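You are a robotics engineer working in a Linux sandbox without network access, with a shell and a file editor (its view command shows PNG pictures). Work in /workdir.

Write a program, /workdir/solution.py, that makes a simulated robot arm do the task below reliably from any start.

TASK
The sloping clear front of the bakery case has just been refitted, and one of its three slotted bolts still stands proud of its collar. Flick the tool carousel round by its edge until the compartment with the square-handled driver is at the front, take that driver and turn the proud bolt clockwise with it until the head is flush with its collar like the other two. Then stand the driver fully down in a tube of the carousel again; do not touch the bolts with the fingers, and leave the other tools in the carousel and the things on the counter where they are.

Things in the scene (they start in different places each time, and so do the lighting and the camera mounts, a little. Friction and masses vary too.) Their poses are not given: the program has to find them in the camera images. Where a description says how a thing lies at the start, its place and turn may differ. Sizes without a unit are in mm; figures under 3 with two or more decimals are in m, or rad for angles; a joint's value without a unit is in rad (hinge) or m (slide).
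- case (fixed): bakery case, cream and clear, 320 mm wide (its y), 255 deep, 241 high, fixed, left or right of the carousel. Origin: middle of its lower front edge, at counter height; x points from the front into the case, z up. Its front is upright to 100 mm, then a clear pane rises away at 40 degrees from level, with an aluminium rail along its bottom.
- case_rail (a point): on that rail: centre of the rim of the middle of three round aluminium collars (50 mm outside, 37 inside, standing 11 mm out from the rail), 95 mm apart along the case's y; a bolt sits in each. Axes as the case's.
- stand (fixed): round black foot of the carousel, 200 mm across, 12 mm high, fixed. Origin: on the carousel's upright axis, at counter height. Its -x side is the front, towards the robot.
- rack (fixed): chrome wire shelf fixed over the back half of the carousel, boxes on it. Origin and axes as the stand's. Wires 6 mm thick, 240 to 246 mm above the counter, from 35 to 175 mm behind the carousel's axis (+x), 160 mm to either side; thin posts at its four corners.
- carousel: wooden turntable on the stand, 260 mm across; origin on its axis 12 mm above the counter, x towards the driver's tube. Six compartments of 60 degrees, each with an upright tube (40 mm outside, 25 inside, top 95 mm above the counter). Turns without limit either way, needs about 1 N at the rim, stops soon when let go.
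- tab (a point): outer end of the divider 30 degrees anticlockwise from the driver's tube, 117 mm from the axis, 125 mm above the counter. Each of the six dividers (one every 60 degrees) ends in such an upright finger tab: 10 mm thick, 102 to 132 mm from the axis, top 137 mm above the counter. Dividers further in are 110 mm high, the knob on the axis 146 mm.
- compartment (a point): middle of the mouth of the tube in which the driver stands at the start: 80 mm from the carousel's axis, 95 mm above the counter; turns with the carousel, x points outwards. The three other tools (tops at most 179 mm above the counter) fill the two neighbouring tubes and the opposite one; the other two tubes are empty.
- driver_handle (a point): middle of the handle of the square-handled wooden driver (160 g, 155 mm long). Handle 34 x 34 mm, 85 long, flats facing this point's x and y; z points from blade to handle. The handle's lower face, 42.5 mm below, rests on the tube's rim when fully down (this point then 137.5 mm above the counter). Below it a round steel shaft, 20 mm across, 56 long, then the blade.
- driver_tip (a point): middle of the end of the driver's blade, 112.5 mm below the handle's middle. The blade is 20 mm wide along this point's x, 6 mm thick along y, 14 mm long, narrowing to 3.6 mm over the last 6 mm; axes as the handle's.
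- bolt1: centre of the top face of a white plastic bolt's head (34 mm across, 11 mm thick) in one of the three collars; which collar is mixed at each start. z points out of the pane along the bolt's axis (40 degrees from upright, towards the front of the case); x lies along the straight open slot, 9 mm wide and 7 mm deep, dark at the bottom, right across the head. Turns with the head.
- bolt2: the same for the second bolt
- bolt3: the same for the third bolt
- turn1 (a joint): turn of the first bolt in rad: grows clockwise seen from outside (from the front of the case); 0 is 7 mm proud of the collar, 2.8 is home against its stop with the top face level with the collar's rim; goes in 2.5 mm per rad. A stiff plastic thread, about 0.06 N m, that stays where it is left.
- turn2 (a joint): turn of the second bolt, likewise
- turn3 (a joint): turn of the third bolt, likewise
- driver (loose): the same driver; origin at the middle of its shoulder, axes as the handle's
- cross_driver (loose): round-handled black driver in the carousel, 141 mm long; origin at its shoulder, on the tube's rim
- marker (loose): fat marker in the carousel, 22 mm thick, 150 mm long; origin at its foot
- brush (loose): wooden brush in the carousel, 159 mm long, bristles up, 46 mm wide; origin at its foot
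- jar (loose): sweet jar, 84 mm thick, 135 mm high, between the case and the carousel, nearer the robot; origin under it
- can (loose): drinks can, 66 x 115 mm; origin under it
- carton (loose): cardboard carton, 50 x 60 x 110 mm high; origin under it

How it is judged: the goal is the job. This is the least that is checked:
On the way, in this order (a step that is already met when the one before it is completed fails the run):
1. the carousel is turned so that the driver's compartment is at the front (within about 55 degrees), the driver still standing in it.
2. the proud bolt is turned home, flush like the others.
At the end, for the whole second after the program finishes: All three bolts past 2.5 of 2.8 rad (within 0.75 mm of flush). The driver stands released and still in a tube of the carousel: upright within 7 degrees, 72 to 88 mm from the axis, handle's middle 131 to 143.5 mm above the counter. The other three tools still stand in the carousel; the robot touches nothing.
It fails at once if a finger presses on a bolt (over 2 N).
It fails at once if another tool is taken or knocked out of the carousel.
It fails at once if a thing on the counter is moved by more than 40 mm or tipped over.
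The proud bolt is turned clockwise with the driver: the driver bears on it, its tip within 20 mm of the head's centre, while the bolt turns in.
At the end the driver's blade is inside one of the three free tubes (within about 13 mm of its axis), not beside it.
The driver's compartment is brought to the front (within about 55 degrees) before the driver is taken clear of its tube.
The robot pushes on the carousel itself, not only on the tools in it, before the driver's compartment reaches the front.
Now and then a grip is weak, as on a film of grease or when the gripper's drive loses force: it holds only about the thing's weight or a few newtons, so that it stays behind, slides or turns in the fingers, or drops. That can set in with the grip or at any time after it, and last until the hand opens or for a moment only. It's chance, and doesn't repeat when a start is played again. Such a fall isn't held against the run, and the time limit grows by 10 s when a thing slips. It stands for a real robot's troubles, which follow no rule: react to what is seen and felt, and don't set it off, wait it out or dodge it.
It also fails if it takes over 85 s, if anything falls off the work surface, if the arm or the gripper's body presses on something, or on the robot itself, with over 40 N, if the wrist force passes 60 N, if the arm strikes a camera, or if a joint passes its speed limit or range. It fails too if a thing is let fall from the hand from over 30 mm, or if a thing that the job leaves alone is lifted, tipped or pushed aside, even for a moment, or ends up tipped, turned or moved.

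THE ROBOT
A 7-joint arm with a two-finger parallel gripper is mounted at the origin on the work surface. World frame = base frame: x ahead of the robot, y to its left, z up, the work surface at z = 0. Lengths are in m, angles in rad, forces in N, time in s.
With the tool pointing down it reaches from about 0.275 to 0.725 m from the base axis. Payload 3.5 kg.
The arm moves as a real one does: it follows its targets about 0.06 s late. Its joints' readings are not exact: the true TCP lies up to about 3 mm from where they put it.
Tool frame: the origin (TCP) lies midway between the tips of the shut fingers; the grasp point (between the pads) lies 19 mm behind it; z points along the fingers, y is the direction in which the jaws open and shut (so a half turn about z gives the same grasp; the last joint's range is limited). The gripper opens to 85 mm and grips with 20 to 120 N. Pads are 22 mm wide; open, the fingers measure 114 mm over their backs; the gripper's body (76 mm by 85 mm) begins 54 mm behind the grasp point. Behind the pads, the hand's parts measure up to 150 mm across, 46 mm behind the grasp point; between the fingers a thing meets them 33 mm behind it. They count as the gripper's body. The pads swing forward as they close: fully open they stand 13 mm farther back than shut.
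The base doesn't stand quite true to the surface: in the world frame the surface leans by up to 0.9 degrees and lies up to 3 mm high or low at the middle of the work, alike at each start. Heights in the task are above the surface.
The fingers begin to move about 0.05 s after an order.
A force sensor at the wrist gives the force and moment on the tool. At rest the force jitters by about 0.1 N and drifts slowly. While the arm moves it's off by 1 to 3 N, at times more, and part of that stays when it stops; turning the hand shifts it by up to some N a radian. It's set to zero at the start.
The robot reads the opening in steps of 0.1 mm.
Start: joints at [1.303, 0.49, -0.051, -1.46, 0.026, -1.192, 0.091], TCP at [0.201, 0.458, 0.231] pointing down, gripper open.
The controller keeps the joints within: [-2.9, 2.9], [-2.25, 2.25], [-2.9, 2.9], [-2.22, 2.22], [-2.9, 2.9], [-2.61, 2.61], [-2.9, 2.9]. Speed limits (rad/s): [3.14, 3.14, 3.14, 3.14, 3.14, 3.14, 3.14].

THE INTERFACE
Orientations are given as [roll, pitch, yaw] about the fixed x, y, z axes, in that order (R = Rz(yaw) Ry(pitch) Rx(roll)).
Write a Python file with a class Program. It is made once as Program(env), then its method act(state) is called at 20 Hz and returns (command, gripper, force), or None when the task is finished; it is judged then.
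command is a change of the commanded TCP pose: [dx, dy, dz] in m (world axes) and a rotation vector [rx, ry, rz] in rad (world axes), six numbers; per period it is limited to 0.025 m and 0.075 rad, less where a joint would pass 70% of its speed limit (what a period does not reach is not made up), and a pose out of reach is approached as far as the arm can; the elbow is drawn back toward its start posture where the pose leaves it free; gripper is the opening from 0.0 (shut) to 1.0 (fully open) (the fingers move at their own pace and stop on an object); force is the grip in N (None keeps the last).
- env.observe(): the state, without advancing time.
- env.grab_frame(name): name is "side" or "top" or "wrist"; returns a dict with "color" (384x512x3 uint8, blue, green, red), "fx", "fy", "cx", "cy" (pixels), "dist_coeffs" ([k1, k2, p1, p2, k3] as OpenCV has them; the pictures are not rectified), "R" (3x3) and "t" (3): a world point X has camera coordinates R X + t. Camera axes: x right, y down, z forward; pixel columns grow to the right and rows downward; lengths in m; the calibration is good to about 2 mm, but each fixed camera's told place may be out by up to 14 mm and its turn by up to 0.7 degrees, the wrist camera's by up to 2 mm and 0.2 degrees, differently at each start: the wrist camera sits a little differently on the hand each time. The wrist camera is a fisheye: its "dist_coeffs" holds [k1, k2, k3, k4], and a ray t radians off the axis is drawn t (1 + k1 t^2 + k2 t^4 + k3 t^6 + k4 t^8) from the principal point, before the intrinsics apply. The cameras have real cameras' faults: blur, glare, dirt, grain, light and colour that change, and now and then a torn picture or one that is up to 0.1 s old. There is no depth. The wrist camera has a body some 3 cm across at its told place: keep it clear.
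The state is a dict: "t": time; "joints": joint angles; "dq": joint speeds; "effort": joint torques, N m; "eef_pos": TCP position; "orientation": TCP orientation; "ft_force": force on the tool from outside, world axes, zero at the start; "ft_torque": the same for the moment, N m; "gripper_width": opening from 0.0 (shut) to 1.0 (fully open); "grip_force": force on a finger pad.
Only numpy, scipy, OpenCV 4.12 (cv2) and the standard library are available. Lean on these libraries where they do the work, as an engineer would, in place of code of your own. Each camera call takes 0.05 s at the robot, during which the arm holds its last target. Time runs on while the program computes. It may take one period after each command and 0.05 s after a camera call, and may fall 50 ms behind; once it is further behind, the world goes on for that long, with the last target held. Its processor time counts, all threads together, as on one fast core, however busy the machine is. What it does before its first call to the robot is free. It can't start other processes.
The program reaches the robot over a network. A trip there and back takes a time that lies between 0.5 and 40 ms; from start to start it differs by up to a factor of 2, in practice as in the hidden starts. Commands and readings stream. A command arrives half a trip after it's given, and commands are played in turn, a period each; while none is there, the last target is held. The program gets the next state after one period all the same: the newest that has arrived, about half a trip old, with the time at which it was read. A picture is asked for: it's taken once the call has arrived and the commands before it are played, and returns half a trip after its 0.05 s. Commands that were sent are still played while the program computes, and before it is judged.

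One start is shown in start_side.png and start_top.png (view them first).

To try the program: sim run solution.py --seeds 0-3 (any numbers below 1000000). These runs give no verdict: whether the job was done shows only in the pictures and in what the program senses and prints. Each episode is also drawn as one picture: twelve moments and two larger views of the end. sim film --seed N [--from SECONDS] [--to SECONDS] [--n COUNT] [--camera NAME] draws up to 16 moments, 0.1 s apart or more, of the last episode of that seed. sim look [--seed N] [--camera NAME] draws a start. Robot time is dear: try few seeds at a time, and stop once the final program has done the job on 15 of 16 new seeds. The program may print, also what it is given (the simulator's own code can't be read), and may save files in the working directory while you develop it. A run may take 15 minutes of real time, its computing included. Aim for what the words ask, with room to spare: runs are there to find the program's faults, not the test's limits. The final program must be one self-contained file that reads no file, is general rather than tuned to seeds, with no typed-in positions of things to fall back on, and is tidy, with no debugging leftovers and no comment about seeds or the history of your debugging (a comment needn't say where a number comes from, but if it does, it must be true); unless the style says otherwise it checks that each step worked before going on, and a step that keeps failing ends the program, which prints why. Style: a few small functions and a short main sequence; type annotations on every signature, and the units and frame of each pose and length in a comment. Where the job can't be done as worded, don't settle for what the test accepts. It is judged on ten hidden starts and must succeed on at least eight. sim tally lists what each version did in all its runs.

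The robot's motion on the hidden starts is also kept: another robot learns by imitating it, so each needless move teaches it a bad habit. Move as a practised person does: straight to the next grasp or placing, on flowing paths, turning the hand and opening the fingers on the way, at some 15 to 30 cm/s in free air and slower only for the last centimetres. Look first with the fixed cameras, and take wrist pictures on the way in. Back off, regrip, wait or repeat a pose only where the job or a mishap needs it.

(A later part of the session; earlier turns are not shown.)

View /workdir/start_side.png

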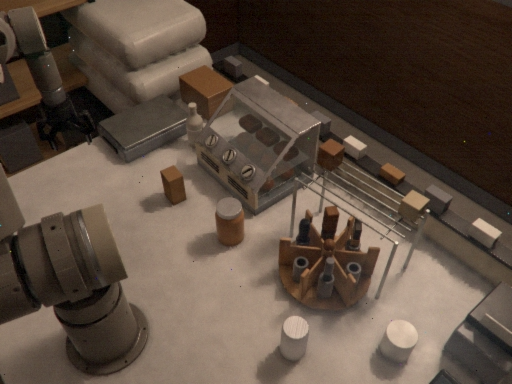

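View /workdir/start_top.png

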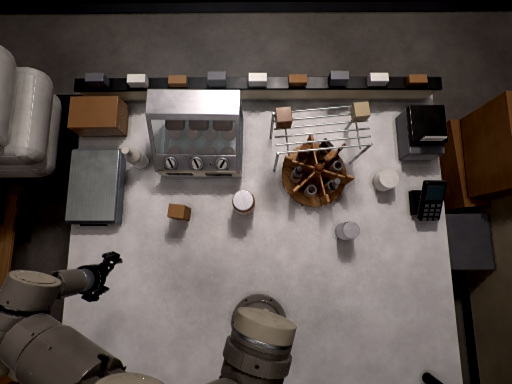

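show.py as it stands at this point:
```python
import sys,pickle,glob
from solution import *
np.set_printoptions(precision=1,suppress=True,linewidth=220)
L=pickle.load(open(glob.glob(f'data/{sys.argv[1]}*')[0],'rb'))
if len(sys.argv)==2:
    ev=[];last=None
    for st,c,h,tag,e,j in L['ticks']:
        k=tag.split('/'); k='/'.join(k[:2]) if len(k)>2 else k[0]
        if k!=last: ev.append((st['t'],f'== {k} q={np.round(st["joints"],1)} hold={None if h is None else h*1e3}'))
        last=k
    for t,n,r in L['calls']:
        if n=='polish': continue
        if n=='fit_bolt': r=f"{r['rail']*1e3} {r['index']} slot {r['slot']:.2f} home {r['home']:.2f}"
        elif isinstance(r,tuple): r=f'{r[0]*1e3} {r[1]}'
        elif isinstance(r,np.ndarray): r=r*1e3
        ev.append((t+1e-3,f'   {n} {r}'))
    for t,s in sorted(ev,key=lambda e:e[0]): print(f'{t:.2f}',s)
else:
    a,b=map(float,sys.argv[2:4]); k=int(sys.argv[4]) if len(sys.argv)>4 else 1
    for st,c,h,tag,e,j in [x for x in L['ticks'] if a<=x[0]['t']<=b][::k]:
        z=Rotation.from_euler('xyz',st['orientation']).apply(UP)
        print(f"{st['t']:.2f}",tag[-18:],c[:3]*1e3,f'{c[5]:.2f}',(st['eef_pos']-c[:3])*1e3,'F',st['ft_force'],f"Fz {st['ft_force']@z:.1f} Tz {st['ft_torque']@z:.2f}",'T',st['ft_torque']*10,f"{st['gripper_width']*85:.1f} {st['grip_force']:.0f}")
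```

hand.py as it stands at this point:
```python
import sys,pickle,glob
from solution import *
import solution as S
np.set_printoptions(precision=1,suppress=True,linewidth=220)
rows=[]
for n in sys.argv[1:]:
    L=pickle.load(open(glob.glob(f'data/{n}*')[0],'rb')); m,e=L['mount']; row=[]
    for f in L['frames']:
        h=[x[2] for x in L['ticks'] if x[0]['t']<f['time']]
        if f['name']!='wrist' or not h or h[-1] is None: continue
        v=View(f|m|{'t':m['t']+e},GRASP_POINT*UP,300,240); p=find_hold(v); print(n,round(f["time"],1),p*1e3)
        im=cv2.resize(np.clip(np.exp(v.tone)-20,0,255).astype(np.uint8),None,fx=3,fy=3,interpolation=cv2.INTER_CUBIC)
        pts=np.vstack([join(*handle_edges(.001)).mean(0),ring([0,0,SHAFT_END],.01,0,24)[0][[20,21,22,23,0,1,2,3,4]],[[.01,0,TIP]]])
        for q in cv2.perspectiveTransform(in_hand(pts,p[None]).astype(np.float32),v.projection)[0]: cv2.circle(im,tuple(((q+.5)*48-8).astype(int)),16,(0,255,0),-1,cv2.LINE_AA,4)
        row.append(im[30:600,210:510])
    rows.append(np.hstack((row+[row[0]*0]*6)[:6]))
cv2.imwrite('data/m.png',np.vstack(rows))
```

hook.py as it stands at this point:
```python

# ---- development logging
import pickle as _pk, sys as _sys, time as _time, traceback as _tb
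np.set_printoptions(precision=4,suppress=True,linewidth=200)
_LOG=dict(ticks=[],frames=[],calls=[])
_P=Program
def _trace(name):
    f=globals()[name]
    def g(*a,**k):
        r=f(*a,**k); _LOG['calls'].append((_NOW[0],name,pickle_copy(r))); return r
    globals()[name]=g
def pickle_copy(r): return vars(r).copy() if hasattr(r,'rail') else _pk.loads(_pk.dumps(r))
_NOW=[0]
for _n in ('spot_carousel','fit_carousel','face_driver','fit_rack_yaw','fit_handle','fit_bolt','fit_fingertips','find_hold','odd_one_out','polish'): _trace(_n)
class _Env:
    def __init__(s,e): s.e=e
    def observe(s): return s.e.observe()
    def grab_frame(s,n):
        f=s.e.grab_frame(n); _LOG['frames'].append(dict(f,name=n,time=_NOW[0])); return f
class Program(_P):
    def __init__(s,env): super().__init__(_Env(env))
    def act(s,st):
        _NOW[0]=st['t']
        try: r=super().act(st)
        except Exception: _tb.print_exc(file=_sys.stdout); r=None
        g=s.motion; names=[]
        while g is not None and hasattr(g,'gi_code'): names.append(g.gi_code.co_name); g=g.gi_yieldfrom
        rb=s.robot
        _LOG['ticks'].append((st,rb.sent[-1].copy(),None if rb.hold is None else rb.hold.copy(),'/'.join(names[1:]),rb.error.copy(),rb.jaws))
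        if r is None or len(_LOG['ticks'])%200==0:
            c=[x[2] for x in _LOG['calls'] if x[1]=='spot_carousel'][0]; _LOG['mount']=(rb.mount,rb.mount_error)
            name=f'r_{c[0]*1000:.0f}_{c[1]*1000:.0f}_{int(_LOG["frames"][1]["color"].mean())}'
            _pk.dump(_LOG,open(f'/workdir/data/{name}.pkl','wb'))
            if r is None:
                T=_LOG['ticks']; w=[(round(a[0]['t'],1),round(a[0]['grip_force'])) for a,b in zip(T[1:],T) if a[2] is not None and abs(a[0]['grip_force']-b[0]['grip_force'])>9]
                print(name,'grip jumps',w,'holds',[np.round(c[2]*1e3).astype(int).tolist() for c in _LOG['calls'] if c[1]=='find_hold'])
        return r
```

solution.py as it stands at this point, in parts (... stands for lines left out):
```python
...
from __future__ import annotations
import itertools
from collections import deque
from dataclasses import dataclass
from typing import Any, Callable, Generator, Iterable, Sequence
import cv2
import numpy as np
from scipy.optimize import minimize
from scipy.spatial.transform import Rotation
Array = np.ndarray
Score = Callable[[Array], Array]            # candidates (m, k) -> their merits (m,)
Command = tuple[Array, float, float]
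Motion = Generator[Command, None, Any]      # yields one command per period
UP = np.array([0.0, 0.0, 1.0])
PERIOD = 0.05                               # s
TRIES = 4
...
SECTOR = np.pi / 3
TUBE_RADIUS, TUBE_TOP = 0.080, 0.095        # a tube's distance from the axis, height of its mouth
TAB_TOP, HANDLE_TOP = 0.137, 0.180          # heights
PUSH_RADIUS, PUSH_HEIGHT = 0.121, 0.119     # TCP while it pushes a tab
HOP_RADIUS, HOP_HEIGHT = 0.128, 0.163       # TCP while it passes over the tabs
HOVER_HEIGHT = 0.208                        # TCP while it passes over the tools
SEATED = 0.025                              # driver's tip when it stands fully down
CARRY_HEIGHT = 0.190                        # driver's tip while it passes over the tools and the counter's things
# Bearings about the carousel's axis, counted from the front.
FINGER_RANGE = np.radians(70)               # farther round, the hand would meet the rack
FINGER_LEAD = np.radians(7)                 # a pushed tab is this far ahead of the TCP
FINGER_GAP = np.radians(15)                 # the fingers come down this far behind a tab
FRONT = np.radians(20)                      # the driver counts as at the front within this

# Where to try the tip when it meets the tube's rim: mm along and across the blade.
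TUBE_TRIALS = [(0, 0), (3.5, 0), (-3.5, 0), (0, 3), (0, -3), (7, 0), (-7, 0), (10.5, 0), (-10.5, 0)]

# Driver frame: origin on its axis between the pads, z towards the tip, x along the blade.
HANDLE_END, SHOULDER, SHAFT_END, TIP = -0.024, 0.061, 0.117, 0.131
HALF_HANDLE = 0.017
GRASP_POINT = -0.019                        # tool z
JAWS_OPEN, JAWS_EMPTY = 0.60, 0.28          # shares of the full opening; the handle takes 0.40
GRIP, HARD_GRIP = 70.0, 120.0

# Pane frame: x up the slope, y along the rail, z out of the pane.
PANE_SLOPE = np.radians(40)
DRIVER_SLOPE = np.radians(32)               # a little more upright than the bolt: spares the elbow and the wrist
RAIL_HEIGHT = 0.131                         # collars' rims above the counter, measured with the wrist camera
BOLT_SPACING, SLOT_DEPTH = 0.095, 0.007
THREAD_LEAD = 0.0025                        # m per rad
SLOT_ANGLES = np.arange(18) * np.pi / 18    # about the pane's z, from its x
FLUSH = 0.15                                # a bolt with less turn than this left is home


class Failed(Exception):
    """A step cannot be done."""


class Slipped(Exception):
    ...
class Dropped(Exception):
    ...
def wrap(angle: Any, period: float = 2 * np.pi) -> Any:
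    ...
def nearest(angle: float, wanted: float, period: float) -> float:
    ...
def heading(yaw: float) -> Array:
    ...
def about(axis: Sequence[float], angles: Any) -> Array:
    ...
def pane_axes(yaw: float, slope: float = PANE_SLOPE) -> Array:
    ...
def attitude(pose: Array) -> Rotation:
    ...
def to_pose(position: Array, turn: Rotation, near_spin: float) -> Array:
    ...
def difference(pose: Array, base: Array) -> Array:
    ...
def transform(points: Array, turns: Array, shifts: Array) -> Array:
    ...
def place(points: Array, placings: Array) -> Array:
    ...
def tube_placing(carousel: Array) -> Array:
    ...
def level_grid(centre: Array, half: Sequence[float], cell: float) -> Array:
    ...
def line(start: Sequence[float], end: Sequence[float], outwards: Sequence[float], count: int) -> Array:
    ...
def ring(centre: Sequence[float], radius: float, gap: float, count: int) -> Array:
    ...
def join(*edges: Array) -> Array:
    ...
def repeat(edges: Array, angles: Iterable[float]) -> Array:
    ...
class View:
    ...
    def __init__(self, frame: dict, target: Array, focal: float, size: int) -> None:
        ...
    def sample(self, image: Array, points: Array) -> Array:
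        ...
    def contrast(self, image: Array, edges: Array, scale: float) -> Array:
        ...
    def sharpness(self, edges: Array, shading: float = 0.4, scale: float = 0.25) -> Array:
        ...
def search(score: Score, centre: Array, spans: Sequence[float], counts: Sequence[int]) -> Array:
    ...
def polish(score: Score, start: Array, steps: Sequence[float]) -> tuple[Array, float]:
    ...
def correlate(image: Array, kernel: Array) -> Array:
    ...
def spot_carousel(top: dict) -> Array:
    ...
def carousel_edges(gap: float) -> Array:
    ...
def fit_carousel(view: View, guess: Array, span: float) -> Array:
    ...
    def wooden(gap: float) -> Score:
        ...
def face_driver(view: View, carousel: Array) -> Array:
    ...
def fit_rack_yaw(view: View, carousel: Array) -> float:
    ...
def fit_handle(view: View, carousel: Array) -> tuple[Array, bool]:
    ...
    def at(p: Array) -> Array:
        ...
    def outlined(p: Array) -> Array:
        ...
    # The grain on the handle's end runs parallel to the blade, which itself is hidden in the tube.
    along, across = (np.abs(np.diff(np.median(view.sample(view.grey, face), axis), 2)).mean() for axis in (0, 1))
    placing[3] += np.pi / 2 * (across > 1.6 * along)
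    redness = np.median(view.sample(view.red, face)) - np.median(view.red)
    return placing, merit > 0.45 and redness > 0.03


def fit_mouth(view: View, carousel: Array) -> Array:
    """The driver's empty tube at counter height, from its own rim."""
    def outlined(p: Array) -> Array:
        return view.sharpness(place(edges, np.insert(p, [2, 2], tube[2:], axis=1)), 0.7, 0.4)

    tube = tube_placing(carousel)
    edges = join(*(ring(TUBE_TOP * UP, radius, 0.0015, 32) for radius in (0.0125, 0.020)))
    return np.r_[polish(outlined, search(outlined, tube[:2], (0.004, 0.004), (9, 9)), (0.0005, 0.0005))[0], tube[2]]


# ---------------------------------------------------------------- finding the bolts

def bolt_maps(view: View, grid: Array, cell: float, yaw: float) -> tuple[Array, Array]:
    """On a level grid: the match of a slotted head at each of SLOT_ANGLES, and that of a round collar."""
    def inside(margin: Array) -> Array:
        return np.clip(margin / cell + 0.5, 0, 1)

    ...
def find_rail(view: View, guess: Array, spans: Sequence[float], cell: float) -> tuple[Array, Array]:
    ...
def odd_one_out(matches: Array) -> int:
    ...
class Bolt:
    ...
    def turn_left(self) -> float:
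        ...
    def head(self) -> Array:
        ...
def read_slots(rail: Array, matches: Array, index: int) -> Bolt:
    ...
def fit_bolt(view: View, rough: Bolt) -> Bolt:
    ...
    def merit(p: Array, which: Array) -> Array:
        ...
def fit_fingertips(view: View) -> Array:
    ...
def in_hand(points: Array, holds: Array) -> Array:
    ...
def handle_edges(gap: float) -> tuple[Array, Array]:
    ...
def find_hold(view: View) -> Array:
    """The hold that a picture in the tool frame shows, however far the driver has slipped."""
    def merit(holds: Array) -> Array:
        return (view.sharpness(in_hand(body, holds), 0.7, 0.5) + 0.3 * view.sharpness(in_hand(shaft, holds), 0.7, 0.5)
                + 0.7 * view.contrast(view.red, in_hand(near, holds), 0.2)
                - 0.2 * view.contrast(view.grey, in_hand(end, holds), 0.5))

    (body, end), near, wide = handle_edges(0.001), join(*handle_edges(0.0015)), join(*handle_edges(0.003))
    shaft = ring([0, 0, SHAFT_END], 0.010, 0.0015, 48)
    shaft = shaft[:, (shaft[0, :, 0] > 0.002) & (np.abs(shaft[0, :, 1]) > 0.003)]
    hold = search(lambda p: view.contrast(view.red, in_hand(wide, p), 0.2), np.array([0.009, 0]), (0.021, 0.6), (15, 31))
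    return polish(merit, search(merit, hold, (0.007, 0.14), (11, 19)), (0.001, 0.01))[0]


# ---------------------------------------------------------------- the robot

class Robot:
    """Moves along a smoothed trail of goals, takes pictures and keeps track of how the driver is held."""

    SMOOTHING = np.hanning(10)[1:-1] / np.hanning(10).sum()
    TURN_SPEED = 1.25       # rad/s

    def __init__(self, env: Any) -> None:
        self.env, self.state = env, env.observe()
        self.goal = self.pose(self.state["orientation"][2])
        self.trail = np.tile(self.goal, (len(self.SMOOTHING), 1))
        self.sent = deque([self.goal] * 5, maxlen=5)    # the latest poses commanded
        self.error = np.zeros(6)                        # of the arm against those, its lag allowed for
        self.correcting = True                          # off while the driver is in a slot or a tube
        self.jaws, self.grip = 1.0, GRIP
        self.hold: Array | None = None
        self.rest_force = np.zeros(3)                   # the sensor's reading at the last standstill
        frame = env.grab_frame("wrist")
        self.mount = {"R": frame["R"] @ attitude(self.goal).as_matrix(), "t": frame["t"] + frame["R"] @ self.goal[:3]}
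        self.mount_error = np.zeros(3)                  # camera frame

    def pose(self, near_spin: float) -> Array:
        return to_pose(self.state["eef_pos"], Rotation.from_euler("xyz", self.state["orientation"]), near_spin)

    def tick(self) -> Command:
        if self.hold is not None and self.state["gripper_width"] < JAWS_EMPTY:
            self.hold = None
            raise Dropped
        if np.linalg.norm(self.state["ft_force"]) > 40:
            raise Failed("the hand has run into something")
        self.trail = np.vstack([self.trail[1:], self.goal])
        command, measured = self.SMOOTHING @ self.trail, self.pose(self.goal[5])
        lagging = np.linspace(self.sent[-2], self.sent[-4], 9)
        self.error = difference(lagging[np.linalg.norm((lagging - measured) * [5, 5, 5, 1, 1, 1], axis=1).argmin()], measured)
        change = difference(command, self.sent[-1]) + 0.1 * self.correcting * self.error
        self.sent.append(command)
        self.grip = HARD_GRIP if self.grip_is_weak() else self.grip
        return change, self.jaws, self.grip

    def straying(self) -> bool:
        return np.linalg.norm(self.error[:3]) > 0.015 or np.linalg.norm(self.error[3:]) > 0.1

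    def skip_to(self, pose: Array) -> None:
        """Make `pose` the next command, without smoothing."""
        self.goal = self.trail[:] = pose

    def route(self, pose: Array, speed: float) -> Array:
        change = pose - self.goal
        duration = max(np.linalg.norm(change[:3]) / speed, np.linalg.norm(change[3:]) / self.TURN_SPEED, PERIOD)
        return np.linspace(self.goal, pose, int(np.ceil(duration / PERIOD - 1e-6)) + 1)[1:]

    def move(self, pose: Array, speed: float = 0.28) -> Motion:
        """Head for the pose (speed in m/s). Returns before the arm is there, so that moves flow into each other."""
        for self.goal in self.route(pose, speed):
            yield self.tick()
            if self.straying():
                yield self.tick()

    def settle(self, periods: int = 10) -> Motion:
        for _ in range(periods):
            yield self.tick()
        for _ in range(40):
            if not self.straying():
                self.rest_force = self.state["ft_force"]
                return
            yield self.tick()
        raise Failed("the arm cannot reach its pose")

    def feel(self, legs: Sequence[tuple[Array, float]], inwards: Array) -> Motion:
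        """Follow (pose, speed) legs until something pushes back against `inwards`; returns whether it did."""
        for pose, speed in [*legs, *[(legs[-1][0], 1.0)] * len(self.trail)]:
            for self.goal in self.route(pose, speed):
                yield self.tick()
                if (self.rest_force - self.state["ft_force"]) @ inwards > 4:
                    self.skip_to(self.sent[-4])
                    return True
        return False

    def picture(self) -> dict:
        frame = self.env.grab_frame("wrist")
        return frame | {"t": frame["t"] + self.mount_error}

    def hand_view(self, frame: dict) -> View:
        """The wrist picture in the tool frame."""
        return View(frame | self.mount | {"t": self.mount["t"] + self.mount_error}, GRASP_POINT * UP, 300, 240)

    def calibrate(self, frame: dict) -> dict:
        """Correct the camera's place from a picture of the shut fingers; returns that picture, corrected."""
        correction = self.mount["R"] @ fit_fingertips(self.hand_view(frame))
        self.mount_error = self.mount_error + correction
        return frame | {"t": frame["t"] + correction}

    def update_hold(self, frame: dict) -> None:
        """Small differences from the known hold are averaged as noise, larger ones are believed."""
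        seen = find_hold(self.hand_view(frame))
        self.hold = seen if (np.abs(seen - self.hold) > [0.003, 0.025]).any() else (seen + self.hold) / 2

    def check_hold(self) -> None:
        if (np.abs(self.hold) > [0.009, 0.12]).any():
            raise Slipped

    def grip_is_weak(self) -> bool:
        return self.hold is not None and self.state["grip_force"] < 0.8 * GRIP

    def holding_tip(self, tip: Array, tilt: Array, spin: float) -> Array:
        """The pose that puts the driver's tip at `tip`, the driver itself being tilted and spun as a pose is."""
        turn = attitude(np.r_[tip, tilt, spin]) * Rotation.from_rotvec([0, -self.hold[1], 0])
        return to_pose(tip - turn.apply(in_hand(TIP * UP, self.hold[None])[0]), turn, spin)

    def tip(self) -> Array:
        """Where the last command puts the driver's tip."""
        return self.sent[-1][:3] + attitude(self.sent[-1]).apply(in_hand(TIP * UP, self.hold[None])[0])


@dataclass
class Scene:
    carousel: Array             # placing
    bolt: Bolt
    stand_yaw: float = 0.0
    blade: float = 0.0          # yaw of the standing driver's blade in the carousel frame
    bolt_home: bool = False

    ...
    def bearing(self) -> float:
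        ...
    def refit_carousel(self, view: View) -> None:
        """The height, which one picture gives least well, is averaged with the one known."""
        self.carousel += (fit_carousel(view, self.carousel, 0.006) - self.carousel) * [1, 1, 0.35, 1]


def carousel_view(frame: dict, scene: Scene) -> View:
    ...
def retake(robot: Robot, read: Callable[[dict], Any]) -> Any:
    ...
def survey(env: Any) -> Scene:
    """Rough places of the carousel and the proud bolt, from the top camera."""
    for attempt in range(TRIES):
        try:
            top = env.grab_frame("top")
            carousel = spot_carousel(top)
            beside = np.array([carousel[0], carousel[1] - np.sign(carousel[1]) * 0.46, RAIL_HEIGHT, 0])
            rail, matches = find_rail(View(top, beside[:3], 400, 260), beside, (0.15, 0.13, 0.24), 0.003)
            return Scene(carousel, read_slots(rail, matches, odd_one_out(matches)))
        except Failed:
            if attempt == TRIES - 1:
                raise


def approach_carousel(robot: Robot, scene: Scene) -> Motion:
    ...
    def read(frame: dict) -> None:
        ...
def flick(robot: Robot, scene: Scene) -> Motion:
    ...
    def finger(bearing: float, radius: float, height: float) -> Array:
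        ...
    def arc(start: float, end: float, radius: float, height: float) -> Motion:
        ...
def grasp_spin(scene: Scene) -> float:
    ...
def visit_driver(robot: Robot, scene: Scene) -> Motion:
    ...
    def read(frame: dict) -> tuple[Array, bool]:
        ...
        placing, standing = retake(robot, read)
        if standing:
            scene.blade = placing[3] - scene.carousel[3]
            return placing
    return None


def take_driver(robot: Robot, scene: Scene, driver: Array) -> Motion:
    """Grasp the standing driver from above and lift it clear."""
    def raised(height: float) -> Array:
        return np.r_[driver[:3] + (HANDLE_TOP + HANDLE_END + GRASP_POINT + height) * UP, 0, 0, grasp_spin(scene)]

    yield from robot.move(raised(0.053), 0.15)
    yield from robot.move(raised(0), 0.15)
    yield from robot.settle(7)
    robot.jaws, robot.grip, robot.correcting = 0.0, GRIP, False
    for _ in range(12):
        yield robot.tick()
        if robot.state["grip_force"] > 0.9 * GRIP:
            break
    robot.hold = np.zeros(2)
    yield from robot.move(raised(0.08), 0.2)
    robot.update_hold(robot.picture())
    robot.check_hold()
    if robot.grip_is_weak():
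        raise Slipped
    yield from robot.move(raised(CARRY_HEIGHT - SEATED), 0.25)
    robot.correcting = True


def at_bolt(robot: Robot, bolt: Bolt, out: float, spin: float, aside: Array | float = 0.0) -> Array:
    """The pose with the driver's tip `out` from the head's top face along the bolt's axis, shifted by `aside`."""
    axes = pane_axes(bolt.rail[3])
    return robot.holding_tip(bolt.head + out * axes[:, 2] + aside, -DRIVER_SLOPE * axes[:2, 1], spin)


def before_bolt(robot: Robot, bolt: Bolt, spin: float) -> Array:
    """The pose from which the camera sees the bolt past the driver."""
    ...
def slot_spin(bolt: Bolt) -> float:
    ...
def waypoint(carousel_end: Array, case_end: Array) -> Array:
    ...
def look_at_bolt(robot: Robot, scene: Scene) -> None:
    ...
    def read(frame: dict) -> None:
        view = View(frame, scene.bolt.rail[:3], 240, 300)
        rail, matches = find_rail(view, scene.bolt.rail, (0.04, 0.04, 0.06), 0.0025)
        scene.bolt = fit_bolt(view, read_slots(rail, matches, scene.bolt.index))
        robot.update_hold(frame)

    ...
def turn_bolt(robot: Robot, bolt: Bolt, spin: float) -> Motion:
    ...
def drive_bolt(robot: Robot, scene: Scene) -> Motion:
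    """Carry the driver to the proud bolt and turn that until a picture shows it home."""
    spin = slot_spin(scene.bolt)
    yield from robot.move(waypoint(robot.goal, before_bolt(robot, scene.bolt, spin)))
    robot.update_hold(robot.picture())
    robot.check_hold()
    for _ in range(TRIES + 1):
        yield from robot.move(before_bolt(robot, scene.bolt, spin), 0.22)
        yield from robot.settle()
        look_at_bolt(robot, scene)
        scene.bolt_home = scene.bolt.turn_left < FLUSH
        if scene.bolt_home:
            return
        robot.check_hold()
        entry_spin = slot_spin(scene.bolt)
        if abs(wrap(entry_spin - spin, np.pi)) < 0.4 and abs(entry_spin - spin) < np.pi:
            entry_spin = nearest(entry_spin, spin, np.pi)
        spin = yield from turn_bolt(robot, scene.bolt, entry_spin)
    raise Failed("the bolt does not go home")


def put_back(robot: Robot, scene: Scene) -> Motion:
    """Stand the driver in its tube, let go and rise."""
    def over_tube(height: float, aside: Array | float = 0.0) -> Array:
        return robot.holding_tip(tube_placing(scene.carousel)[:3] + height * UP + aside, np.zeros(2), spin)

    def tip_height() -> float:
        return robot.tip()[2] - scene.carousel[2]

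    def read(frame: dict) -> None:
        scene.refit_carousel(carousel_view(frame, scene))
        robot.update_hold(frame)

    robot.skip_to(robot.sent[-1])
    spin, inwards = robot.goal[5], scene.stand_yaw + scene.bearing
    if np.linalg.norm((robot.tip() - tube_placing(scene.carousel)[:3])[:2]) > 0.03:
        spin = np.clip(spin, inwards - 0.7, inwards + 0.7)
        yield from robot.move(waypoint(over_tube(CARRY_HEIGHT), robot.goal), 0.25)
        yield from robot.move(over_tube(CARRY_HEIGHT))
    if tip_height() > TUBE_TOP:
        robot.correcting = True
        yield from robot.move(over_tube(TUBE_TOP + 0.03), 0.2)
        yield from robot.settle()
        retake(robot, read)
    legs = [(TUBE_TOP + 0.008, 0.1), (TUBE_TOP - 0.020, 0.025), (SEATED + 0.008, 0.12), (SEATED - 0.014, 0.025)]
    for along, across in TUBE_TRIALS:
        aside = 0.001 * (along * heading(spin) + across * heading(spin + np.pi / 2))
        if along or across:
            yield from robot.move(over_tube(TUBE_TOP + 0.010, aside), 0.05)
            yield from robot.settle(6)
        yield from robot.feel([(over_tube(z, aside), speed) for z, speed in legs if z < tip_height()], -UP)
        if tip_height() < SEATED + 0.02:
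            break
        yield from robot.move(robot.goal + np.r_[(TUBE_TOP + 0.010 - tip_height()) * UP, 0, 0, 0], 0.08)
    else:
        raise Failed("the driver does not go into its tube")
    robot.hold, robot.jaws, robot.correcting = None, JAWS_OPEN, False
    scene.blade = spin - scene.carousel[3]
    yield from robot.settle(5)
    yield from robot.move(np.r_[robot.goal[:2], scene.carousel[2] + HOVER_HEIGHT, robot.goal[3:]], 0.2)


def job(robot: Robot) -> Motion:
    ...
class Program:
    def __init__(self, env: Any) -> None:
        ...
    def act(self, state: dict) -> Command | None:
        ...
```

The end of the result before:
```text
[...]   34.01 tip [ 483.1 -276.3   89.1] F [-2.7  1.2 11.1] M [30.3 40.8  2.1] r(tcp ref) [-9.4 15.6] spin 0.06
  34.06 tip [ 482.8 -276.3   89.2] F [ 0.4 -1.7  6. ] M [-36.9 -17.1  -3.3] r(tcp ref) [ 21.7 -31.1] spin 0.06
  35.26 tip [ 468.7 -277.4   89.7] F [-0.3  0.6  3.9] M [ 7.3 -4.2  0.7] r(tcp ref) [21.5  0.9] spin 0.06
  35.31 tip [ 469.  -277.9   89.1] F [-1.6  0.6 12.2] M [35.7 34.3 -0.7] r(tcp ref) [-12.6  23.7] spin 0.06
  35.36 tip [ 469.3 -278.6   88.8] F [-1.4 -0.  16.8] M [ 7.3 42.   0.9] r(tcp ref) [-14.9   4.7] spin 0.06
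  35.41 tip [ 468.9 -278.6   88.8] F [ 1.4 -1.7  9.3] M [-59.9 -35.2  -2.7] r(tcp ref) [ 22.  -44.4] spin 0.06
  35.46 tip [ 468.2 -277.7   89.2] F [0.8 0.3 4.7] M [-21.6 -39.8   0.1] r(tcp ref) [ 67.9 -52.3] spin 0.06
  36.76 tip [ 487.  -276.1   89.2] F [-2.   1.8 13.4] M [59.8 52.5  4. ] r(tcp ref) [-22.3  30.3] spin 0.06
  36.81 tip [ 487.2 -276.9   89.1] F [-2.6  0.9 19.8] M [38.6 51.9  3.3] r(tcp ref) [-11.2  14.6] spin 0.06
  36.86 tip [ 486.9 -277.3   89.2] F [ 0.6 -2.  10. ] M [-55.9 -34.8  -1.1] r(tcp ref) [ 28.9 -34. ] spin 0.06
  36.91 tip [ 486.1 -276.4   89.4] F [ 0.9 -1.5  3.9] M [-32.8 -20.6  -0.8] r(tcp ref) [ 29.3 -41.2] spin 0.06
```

```bash
cd /workdir && cat > t19.py <<'E'
import sys,pickle,glob
from solution import *
np.set_printoptions(precision=1,suppress=True,linewidth=250)
for n in sorted(glob.glob('data/r_*')):
    L=pickle.load(open(n,'rb')); T=L['ticks']; print(n); g=None; pz=1
    for i,(st,c,h,tag,e,j) in enumerate(T[1:],1):
        R=Rotation.from_euler('xyz',st['orientation'])
        ax=st['eef_pos']+R.apply([0,0,.112]) # tip with a nominal hold
        if h is not None and T[i-1][2] is None: print(f"  grasp {st['t']:.1f}",ax*1e3,f'spin {c[5]:.2f}','F',st['ft_force']); g=ax; pz=-1
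        if h is not None and tag.startswith('take') and pz<0.085<=ax[2]: print('     out  ',(ax-g)[:2]*1e3)
        if h is not None and tag.startswith('put_back'):
            for lev,nm in((.097,'try'),(.06,'in')):
                if pz>lev+g[2]-.025>=ax[2]: print(f"     {nm} {st['t']:.1f}",(ax-g)[:2]*1e3,f'spin {c[5]:.2f}','hold',h*1e3)
        pz=ax[2]
    for t,nm,r in L['calls']:
        if nm=='fit_carousel' and t>4: print(f'     tube {t:.1f}',(tube_placing(r)[:2]-g[:2])*1e3)
E
python3 t19.py
```

```text
data/r_470_-280_111.pkl
  grasp 9.7 [ 400.  -260.2   15.9] spin -0.75 F [-1.  -0.3 -1. ]
     out   [-2.3  1.2]
     try 23.2 [0.6 1.7] spin 0.20 hold [ -7.3 -11.2]
     in 24.4 [1.5 0.4] spin 0.20 hold [ -7.3 -11.2]
     tube 8.5 [-0.8 -0.9]
     tube 22.5 [-0.4  0.7]
data/r_475_175_110.pkl
  grasp 8.1 [401.5 169.4  23.3] spin 0.43 F [-0.6 -0.6  0.6]
     out   [-2.8 -0.8]
     try 20.3 [ 1.2 -1.1] spin -0.54 hold [ -1.8 -15.2]
     try 21.6 [ 3.6 -2.2] spin -0.54 hold [ -1.8 -15.2]
     try 22.9 [-2.6  1. ] spin -0.54 hold [ -1.8 -15.2]
     in 24.0 [-2.3  1.4] spin -0.54 hold [ -1.8 -15.2]
     tube 6.9 [0.1 1.8]
     tube 19.5 [-1.   0.5]
     tube 25.7 [-0.5  0.6]
data/r_480_225_84.pkl
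  grasp 9.7 [405.4 212.   23.2] spin 0.91 F [-0.8  0.8 -1. ]
     out   [-3.2 -1.5]
     try 22.4 [-0.6  0.4] spin -0.45 hold [ -2.6 -16.7]
     try 23.7 [ 4.  -0.2] spin -0.45 hold [ -2.6 -16.7]
     try 25.0 [-3.  2.] spin -0.45 hold [ -2.6 -16.7]
     in 26.1 [-2.5  2.5] spin -0.45 hold [ -2.6 -16.7]
     tube 8.4 [-0.4  3.1]
     tube 21.8 [-1.8  1.6]
     tube 27.9 [-1.6  1.7]
data/r_480_270_107.pkl
  grasp 7.4 [412.1 296.6  21.7] spin -0.01 F [-0.3  0.8 -0.5]
     out   [-3.1 -2.8]
     try 20.4 [ 0.5 -4. ] spin -1.00 hold [ -3.6 -21.2]
     in 21.6 [ 0.9 -3.7] spin -1.00 hold [ -3.6 -21.2]
     tube 6.2 [-0.4 -0.6]
     tube 19.7 [-0.5 -1.5]
     tube 23.2 [-1.1 -1.3]
data/r_515_-245_128.pkl
  grasp 10.0 [ 456.8 -293.8   17. ] spin 0.78 F [-3.   2.3 14.3]
     out   [-1.   1.7]
     try 22.4 [1.6 0.5] spin 0.17 hold [ -1.6 -12.8]
     in 23.7 [1.7 0.5] spin 0.17 hold [ -1.6 -12.8]
     tube 8.8 [-0.2  1. ]
     tube 21.6 [-0.1  0.1]
     tube 25.4 [ 0.6 -1.6]
data/r_515_100_90.pkl
  grasp 8.3 [432.4 123.   21.3] spin -0.52 F [-3.3 -0.4 22.8]
     out   [-2.6 -2.4]
     try 20.6 [ 0.2 -2.3] spin -1.00 hold [ -1.3 -16.9]
     in 21.9 [ 0.7 -1.9] spin -1.00 hold [ -1.3 -16.9]
     tube 7.2 [-0.2  0.3]
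     tube 19.9 [-0.4 -0.1]
     tube 23.7 [-0.3  0.4]
data/r_520_-210_138.pkl
  grasp 11.1 [ 447.  -229.    16.9] spin 0.27 F [ 0.5 -0.  -0.8]
     in 11.9 [2.6 0.1] spin 0.27 hold [ -1.5 -30.4]
  grasp 15.0 [ 447.4 -230.8   16.5] spin 0.24 F [0.4 0.6 0.3]
     out   [-1.5  1.9]
     try 27.1 [-0.2  4.3] spin 0.07 hold [-1.7 -4. ]
     in 28.2 [-0.5  3.9] spin 0.07 hold [-1.7 -4. ]
     tube 9.9 [-1.1  5. ]
     tube 13.8 [-0.1  0.2]
     tube 26.3 [-1.   4.3]
     tube 29.9 [-0.6  3.4]
data/r_550_-270_105.pkl
  grasp 10.5 [ 476.6 -281.8   17. ] spin -0.57 F [-0.9 -0.2 -1.7]
     in 11.3 [ 2.3 -1. ] spin -0.57 hold [ -2.3 -36.1]
  grasp 14.3 [ 477.2 -280.7   17.2] spin -0.57 F [-0.5 -0.1 -1.9]
     out   [-2.2  2.1]
     try 27.1 [6.  5.2] spin 0.06 hold [ -2.6 -44. ]
     try 28.3 [7.9 4.8] spin 0.06 hold [ -2.6 -44. ]
     try 29.6 [1.6 4.2] spin 0.06 hold [ -2.6 -44. ]
     try 31.5 [4.4 8. ] spin 0.06 hold [ -2.6 -44. ]
     try 32.7 [4.5 1.5] spin 0.06 hold [ -2.6 -44. ]
     try 33.9 [11.6  5.1] spin 0.06 hold [ -2.6 -44. ]
     try 35.2 [-2.5  3.6] spin 0.06 hold [ -2.6 -44. ]
     try 36.7 [15.3  5.4] spin 0.06 hold [ -2.6 -44. ]
     try 38.2 [-6.3  3.3] spin 0.06 hold [ -2.6 -44. ]
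     tube 9.2 [-0.5  2.4]
     tube 13.0 [-0.9  2.1]
     tube 26.3 [-1.1  4.1]
```

```bash
cd /workdir && python3 show.py r_520_-210 11.0 12.9 2 | cut -c1-200; python3 show.py r_550_-270 10.4 12.2 2| cut -c1-200
```

```text
11.01 take_driver [ 447.3 -229.4  129.4] 0.27 [-0.4  0.2 -0.9] F [ 0.6 -0.3 -0.3] Fz 0.3 Tz -0.01 T [-0.2 -0.2  0.1] 41.6 0
11.11 take_driver/move [ 447.3 -229.4  129.7] 0.27 [-0.3  0.4 -0.8] F [ 0.5 -0.  -0.8] Fz 0.8 Tz 0.01 T [-0.3 -0.1 -0.1] 33.1 69
11.21 take_driver/move [ 447.3 -229.4  133.7] 0.27 [-0.5  0.2 -4.8] F [ 0.6 -0.2  0.1] Fz -0.1 Tz 0.01 T [ 0.3  0.3 -0.1] 33.1 69
11.31 take_driver/move [ 447.3 -229.4  145.9] 0.27 [ -0.8   0.7 -15.8] F [ 0.9  0.6 -3.2] Fz 3.2 Tz 0.01 T [ 0.1 -0.8 -0.1] 33.1 70
11.41 take_driver/move [ 447.3 -229.4  164.4] 0.27 [ -1.4   0.9 -24.6] F [ 0.7  0.  -2.5] Fz 2.5 Tz 0.02 T [-0.2 -0.5 -0.2] 33.6 27
11.51 put_back/feel [ 447.3 -229.3  174.3] 0.27 [ -0.5   0.8 -16. ] F [ 0.8 -0.1 -2.1] Fz 2.1 Tz 0.01 T [-0.3 -0.6 -0.1] 33.6 27
11.69 put_back/feel [ 447.3 -229.1  172.1] 0.27 [ 2.3 -0.5  4.8] F [ 0.6 -0.2 -1.3] Fz 1.3 Tz 0.03 T [ 0.1 -0.5 -0.3] 33.6 27
11.79 put_back/feel [ 447.2 -228.5  165.4] 0.27 [ 1.3 -1.   8.5] F [-0.  -0.3 -0.5] Fz 0.5 Tz 0.00 T [ 0.  -0.2 -0. ] 33.6 27
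11.89 put_back/feel [ 447.1 -227.5  155.2] 0.27 [ 1.3 -2.  12.8] F [ 0.9 -1.2 -0.2] Fz 0.2 Tz 0.02 T [-0.4 -0.2 -0.2] 33.6 27
11.99 put_back/feel [ 447.  -226.5  144.8] 0.27 [ 0.8 -1.7 13. ] F [ 1.5  0.1 -1.4] Fz 1.4 Tz 0.03 T [-0.1 -0.4 -0.3] 33.6 27
12.09 put_back/feel [ 446.9 -225.9  137.2] 0.27 [ 0.1 -1.   9.4] F [ 1.2  0.3 -1.2] Fz 1.2 Tz 0.01 T [-1.2 -0.3 -0.1] 33.6 26
12.19 put_back/feel [ 446.9 -225.6  133. ] 0.27 [-0.1 -0.5  4.8] F [ 1.4 -1.7 -1. ] Fz 1.0 Tz 0.01 T [-3.5 -1.1 -0.2] 33.6 26
12.29 put_back/feel [ 446.9 -225.6  130.4] 0.27 [-0.2  0.1  2.5] F [ 0.1 -1.  -1.4] Fz 1.4 Tz -0.02 T [-2.6  0.2  0.2] 33.6 27
12.39 put_back/feel [ 446.9 -225.6  128. ] 0.27 [ 0.2 -0.1  2.7] F [ 1.  -0.5 -1.3] Fz 1.4 Tz 0.00 T [-0.4 -0.1 -0. ] 33.6 26
12.49 put_back/feel [ 446.9 -225.6  125.6] 0.27 [ 0.7 -0.4  3.4] F [0.3 0.7 2.9] Fz -2.9 Tz 0.02 T [ 2.2  0.5 -0.1] 33.6 27
12.59 put_back/settle [ 446.9 -225.6  128. ] 0.27 [ 1.3 -1.2 -0.2] F [-0.7  0.9 23.8] Fz -23.8 Tz -0.03 T [6.8 1.7 0.5] 32.7 118
12.69 put_back/settle [ 446.9 -225.6  128. ] 0.27 [ 1.2 -2.1 -0.7] F [ 3.4 -2.5  1.5] Fz -1.4 Tz 0.00 T [-2.  -2.6 -0.1] 35.1 0
12.79 put_back/settle [ 446.9 -225.6  128. ] 0.27 [-0.3 -0.  -1.2] F [ 1.  -0.2  1.5] Fz -1.5 Tz 0.01 T [ 0.1 -0.3 -0.1] 49.5 0
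12.89 put_back/move [ 446.9 -225.6  129.3] 0.27 [-0.9  0.3 -3.1] F [ 0.5 -0.1 -0.7] Fz 0.8 Tz 0.00 T [-0.1  0.2 -0. ] 51.0 0
10.42 take_driver [ 476.  -281.7  129.5] -0.57 [ 0.4 -0.1 -0.8] F [-1.2  1.4 18. ] Fz -18.0 Tz -0.01 T [ 9.3 -2.9  0. ] 33.2 57
10.52 take_driver/move [ 476.  -281.7  130.9] -0.57 [ 0.3 -0.1 -2.1] F [-0.1 -0.5  1.3] Fz -1.3 Tz 0.02 T [ 1.1 -1.9 -0.2] 33.1 70
10.62 take_driver/move [ 476.  -281.7  138.7] -0.57 [ 0.4 -0.2 -9.2] F [ 0.2 -0.5 -2.9] Fz 2.9 Tz 0.02 T [ 1.1 -0.9 -0.2] 33.1 70
10.72 take_driver/move [ 476.  -281.7  154.7] -0.57 [ -1.7   1.1 -20.3] F [ 1.2  0.  -4.8] Fz 4.8 Tz 0.01 T [ 1.6 -2.4 -0.1] 33.1 70
10.82 take_driver/move [ 476.  -281.7  174.5] -0.57 [ -1.4   0.7 -24.4] F [-0.1  0.7 -2.3] Fz 2.3 Tz -0.01 T [ 0.6 -0.7  0.1] 33.3 45
10.99 put_back/feel [ 476.1 -281.6  173.6] -0.57 [ 2.7 -2.1  6.4] F [ 1.8 -1.3  2.2] Fz -2.2 Tz 0.00 T [ 0.4 -1.4 -0. ] 33.3 44
11.09 put_back/feel [ 476.2 -281.3  169.2] -0.57 [ 0.6 -0.9  6. ] F [ 0.  -0.3 -3.2] Fz 3.2 Tz 0.00 T [ 0.3 -0.8 -0. ] 33.3 44
11.19 put_back/feel [ 476.5 -280.6  160.3] -0.57 [ 0.7 -1.5 10.7] F [ 0.3  0.4 -1.6] Fz 1.6 Tz 0.00 T [ 0.2 -0.2 -0. ] 33.3 44
11.29 put_back/feel [ 476.9 -279.8  149.3] -0.57 [ 0.6 -2.1 13. ] F [-0.6 -0.5 -2.1] Fz 2.1 Tz 0.01 T [ 0.1  0.  -0.1] 33.3 44
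11.39 put_back/feel [ 477.2 -279.2  139.9] -0.57 [-0.  -1.9 11.1] F [-0.2 -1.  -2.3] Fz 2.3 Tz 0.00 T [-0.1  0.4 -0. ] 33.3 44
11.49 put_back/feel [ 477.3 -278.8  134. ] -0.57 [-0.5 -1.   6.4] F [-0.7 -0.5 -2.7] Fz 2.7 Tz 0.00 T [ 0.3  0.3 -0. ] 33.3 44
11.59 put_back/feel [ 477.3 -278.8  130.9] -0.57 [-0.5 -0.4  2.7] F [-0.4 -0.4 -2.8] Fz 2.8 Tz -0.00 T [0.4 0.5 0. ] 33.3 44
11.69 put_back/feel [ 477.3 -278.8  128.5] -0.57 [ 0.1 -0.6  2.5] F [-0.1 -0.3 -2.4] Fz 2.4 Tz 0.01 T [ 0.3  0.5 -0.1] 33.3 44
11.79 put_back/feel [ 477.3 -278.8  126. ] -0.57 [ 0.8 -1.   3.3] F [-0.1 -0.8  2.3] Fz -2.3 Tz 0.03 T [ 0.3 -1.  -0.2] 33.3 44
11.89 put_back/settle [ 477.3 -278.8  129.7] -0.57 [ 1.2 -1.3 -2. ] F [ 1.4 -0.7  3.2] Fz -3.1 Tz 0.00 T [ 0.2 -1.9  0. ] 33.3 45
11.99 put_back/settle [ 477.3 -278.8  129.7] -0.57 [-1.  -0.3 -1.8] F [-0.2 -0.1 -0.4] Fz 0.4 Tz 0.00 T [ 0.2  0.6 -0. ] 44.2 0
12.09 put_back/move [ 477.3 -278.8  129.9] -0.57 [-0.8 -0.  -1.5] F [-0.2 -0.6 -0.7] Fz 0.7 Tz -0.00 T [0.  0.6 0. ] 51.0 0
12.19 put_back/move [ 477.3 -278.8  133.5] -0.57 [ 0.1  0.8 -4.7] F [ 0.3 -0.5 -0.3] Fz 0.3 Tz -0.00 T [0.1 0.1 0. ] 51.0 0
```

```bash
cd /workdir && cp solution.py v2.py && cat > ed.py <<'E'
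s=open('solution.py').read()
def rep(a,b):
    global s
    assert s.count(a)==1,(s.count(a),a)
    s=s.replace(a,b)
def cut(a,b,new):
    global s
    i=s.index(a); j=s.index(b,i); s=s[:i]+new+s[j:]
cut("def fit_mouth","# ---------------------------------------------------------------- finding the bolts","")
cut("# Where to try the tip","# Driver frame","""# Where to try the driver when it meets the tube's rim: shifts along its blade, and across it.
SHIFTS_ALONG, SHIFTS_ACROSS = (0, -0.003, 0.003, -0.006, 0.006), (0, -0.0025, 0.0025)

""")
rep("FLUSH = 0.15                                #","FLUSH = 0.2                                 #")
rep("""        self.hold: Array | None = None
""","""        self.holds: list[Array] = []                    # the holds seen since the driver was grasped or last shifted
""")
rep("""    def pose(self, near_spin: float) -> Array:
""","""    @property
    def hold(self) -> Array:
        return np.mean(self.holds, axis=0)

    def pose(self, near_spin: float) -> Array:
""")
rep("""        if self.hold is not None and self.state["gripper_width"] < JAWS_EMPTY:
            self.hold = None
""","""        if self.holds and self.state["gripper_width"] < JAWS_EMPTY:
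            self.holds = []
""")
rep('["ft_force"]) > 40','["ft_force"]) > 50')
cut("    def update_hold","    def holding_tip",'''    def update_hold(self, frame: dict) -> None:
        """Small differences from the known hold are averaged as noise, larger ones are believed."""
        seen = find_hold(self.hand_view(frame))
        self.holds = [seen] if (np.abs(seen - self.hold) > [0.005, 0.05]).any() else [*self.holds, seen]

    def grip_is_weak(self) -> bool:
        return bool(self.holds) and self.state["grip_force"] < 0.8 * GRIP

    def is_slipping(self) -> bool:
        return self.grip_is_weak() or (np.abs(self.hold) > [0.009, 0.12]).any()

    def check_hold(self) -> None:
        if self.is_slipping():
            raise Slipped

''')
rep('''        """Where the last command puts the driver's tip."""
        return self.sent[-1][:3] + attitude(self.sent[-1]).apply(''','''        """Where the goal puts the driver's tip."""
        return self.goal[:3] + attitude(self.goal).apply(''')
rep("""    bolt: Bolt
    stand_yaw""","""    bolt: Bolt
    slots: Array                # each bolt's match at SLOT_ANGLES in the top picture
    stand_yaw""")
rep("    bolt_home: bool = False\n","    bolt_touched: bool = False\n    bolt_home: bool = False\n")
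rep('''        """The height, which one picture gives least well, is averaged with the one known."""''','''        """The axis stays where it is, so its place is averaged with the one known."""''')
rep("* [1, 1, 0.35, 1]","* [0.6, 0.6, 0.35, 1]")
rep("odd_one_out(matches)))\n","odd_one_out(matches)), matches)\n")
rep('''def take_driver(''','''def bring_to_front(robot: Robot, scene: Scene) -> Motion:
    """Flick the carousel until the driver is seen at the front; returns the driver's placing."""
    for _ in range(TRIES):
        yield from approach_carousel(robot, scene)
        yield from flick(robot, scene)
        driver = yield from visit_driver(robot, scene)
        if driver is not None and abs(scene.bearing) < 2 * FRONT:
            return driver
    raise Failed("the driver does not come to the front")


def take_driver(''')
rep("""    robot.hold = np.zeros(2)
""","""    robot.holds = [np.zeros(2)] * 3     # the hold aimed at counts as much as three pictures
""")
rep("""    if robot.grip_is_weak():
        raise Slipped
    yield from robot.move(raised(CARRY""","""    yield from robot.move(raised(CARRY""")
rep("""        scene.bolt = fit_bolt(view, read_slots(rail, matches, scene.bolt.index))
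""","""        index = scene.bolt.index if scene.bolt_touched else odd_one_out(matches + scene.slots)
        scene.bolt = fit_bolt(view, read_slots(rail, matches, index))
""")
rep("scene.bolt_home = scene.bolt.turn_left < FLUSH","scene.bolt_home = scene.bolt_touched and scene.bolt.turn_left < FLUSH")
rep("""        spin = yield from turn_bolt(""","""        scene.bolt_touched = True
        spin = yield from turn_bolt(""")
cut("def put_back","class Program",'''def over_tube(robot: Robot, scene: Scene, height: float, spin: float, aside: Array | float = 0.0) -> Array:
    """The pose with the driver upright on its tube's axis, shifted by `aside`, the tip `height` above the counter."""
    return robot.holding_tip(tube_placing(scene.carousel)[:3] + height * UP + aside, np.zeros(2), spin)


def tip_height(robot: Robot, scene: Scene) -> float:
    return robot.tip()[2] - scene.carousel[2]


def carry_back(robot: Robot, scene: Scene) -> Motion:
    """Bring the driver from the case to above its tube; returns the spin at which to lower it."""
    inwards = scene.stand_yaw + scene.bearing
    spin = np.clip(robot.goal[5], inwards - 0.7, inwards + 0.7)
    yield from robot.move(waypoint(over_tube(robot, scene, CARRY_HEIGHT, spin), robot.goal), 0.25)
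    yield from robot.move(over_tube(robot, scene, CARRY_HEIGHT, spin))
    robot.update_hold(robot.picture())
    if abs(robot.hold[1]) > 0.15:       # the hand has to lean: let it lean along the rack, not towards it
        spin = nearest(inwards + np.pi / 2, spin, np.pi)
    if robot.is_slipping():
        yield from robot.move(over_tube(robot, scene, CARRY_HEIGHT, spin))
    return spin


def sink(robot: Robot, scene: Scene, spin: float, aside: Array) -> Motion:
    """Lower the driver until it meets something, slowly where it may; merely rubbing in the tube does not stop it."""
    for _ in range(TRIES):
        brisk = 0.03 if robot.is_slipping() else 0.12
        legs = [(TUBE_TOP + 0.008, 0.06), (TUBE_TOP - 0.020, 0.025), (SEATED + 0.012, brisk), (SEATED - 0.016, 0.025)]
        yield from robot.feel([(over_tube(robot, scene, height, spin, aside), speed) for height, speed in legs
                               if height < tip_height(robot, scene)], -UP)
        if not SEATED + 0.012 < tip_height(robot, scene) < TUBE_TOP - 0.03:
            return
        yield from robot.settle(4)


def seat_driver(robot: Robot, scene: Scene, spin: float) -> Motion:
    """Feel the driver into its tube; returns whether it is down. The blade has least room along, the shaft across."""
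    for along in SHIFTS_ALONG:
        for across in SHIFTS_ACROSS:
            aside = along * heading(spin) + across * heading(spin + np.pi / 2)
            if along or across:
                height = tip_height(robot, scene) + 0.006 if across else TUBE_TOP + 0.008
                yield from robot.move(robot.goal + np.r_[(height - tip_height(robot, scene)) * UP, 0, 0, 0], 0.08)
                yield from robot.move(over_tube(robot, scene, height, spin, aside), 0.03)
                yield from robot.settle(7)
            yield from sink(robot, scene, spin, aside)
            if tip_height(robot, scene) < TUBE_TOP - 0.03:
                return True
            if tip_height(robot, scene) > TUBE_TOP - 0.007:     # not even the blade has entered
                break
    yield from robot.move(robot.goal + np.r_[0.025 * UP, 0, 0, 0], 0.1)
    return False


def put_back(robot: Robot, scene: Scene) -> Motion:
    """Stand the driver in its tube, let go and rise."""
    def read(frame: dict) -> None:
        scene.refit_carousel(carousel_view(frame, scene))
        robot.update_hold(frame)

    robot.skip_to(robot.sent[-1])
    spin = robot.goal[5]
    if np.linalg.norm((robot.goal[:3] - tube_placing(scene.carousel)[:3])[:2]) > 0.05:
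        spin = yield from carry_back(robot, scene)
    for _ in range(TRIES):
        if tip_height(robot, scene) > TUBE_TOP:
            robot.correcting = True
            yield from robot.move(over_tube(robot, scene, TUBE_TOP + 0.025, spin), 0.2)
            yield from robot.settle()
            retake(robot, read)
        if (yield from seat_driver(robot, scene, spin)):
            break
    else:
        raise Failed("the driver does not go into its tube")
    robot.holds, robot.jaws, robot.correcting = [], JAWS_OPEN, False
    scene.blade = spin - scene.carousel[3]
    yield from robot.settle(5)
    yield from robot.move(np.r_[robot.goal[:2], scene.carousel[2] + HOVER_HEIGHT, robot.goal[3:]], 0.2)


def use_driver(robot: Robot, scene: Scene, driver: Array) -> Motion:
    """Take the driver, turn the bolt and put the driver back, early if the grip fails."""
    try:
        yield from take_driver(robot, scene, driver)
        yield from drive_bolt(robot, scene)
    except Slipped:
        print("the grip is failing: standing the driver in its tube to take it anew")
    yield from put_back(robot, scene)


def job(robot: Robot) -> Motion:
    scene = survey(robot.env)
    driver = yield from bring_to_front(robot, scene)
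    for _ in range(TRIES):
        try:
            yield from use_driver(robot, scene, driver)
        except Dropped:
            print("the driver has left the fingers")
            robot.skip_to(robot.sent[-1])
            yield from robot.move(robot.goal + np.r_[0.03 * UP, 0, 0, 0])
        driver = yield from visit_driver(robot, scene)
        if driver is None:
            raise Failed("the driver is not standing in its tube")
        if scene.bolt_home:
            print("done: the bolt is home and the driver stands in its tube")
            return
    raise Failed("the driver keeps slipping")


''')
open('solution.py','w').write(s)
E
python3 ed.py && sed -i 's/None if rb.hold is None else rb.hold.copy()/rb.hold.copy() if rb.holds else None/' hook.py && python3 -c "import solution" && cat solution.py hook.py > dev.py && mkdir -p old && mv data/r_* old/ && sim run dev.py --seeds 9-14
```

```text
seed 9: ran (27.91 s)
  peaks (forces smoothed over 0.04 s; joint_speed as a share of its limit): {'wrist_N': 18.11, 'joint_speed': 0.55}
  printed:
    done: the bolt is home and the driver stands in its tube
    r_515_-265_176 grip jumps [(10.8, 69)] holds [[-2, -49], [-2, -33], [-1, -13], [-2, -24], [-2, -18], [-2, -18]]
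seed 10: ran (26.27 s)
  peaks (forces smoothed over 0.04 s; joint_speed as a share of its limit): {'wrist_N': 24.4, 'joint_speed': 0.47}
  printed:
    done: the bolt is home and the driver stands in its tube
    r_565_140_132 grip jumps [(8.0, 69)] holds [[-3, -55], [-3, -29], [-3, -31], [-3, -21], [-3, -37], [-3, -44]]
seed 11: ran (27.6 s)
  peaks (forces smoothed over 0.04 s; joint_speed as a share of its limit): {'wrist_N': 28.94, 'joint_speed': 0.5}
  printed:
    done: the bolt is home and the driver stands in its tube
    r_495_165_188 grip jumps [(9.1, 70)] holds [[-4, -45], [-4, -40], [-4, -24], [-4, -28], [-4, -30], [-4, -37], [-4, -24]]
seed 12: ran (28.45 s)
  peaks (forces smoothed over 0.04 s; joint_speed as a share of its limit): {'wrist_N': 21.59, 'joint_speed': 0.71}
  printed:
    done: the bolt is home and the driver stands in its tube
    r_455_-280_130 grip jumps [(11.6, 70), (11.9, 18), (12.0, 119)] holds [[0, -35], [0, -18], [0, -14], [0, -33], [0, -26], [0, -23]]
seed 13: ran (32.03 s)
  peaks (forces smoothed over 0.04 s; joint_speed as a share of its limit): {'wrist_N': 16.35, 'joint_speed': 0.45}
  printed:
    done: the bolt is home and the driver stands in its tube
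    r_560_-190_89 grip jumps [(11.6, 69)] holds [[-4, -42], [-4, -39], [-4, -105], [-4, -37], [-3, -56], [-4, -40], [-4, -40]]
seed 14: ran (28.01 s)
  peaks (forces smoothed over 0.04 s; joint_speed as a share of its limit): {'wrist_N': 19.91, 'joint_speed': 0.45}
  printed:
    done: the bolt is home and the driver stands in its tube
    r_560_-190_116 grip jumps [(10.6, 69)] holds [[-2, -28], [-5, 1], [-1, -21], [-3, -22], [-2, -30], [-3, -23]]
seed 9 drawn, picture: /workdir/pics/film_23_9.png
seed 10 drawn, picture: /workdir/pics/film_23_10.png
seed 11 drawn, picture: /workdir/pics/film_23_11.png
seed 12 drawn, picture: /workdir/pics/film_23_12.png
seed 13 drawn, picture: /workdir/pics/film_23_13.png
seed 14 drawn, picture: /workdir/pics/film_23_14.png
6 run
```

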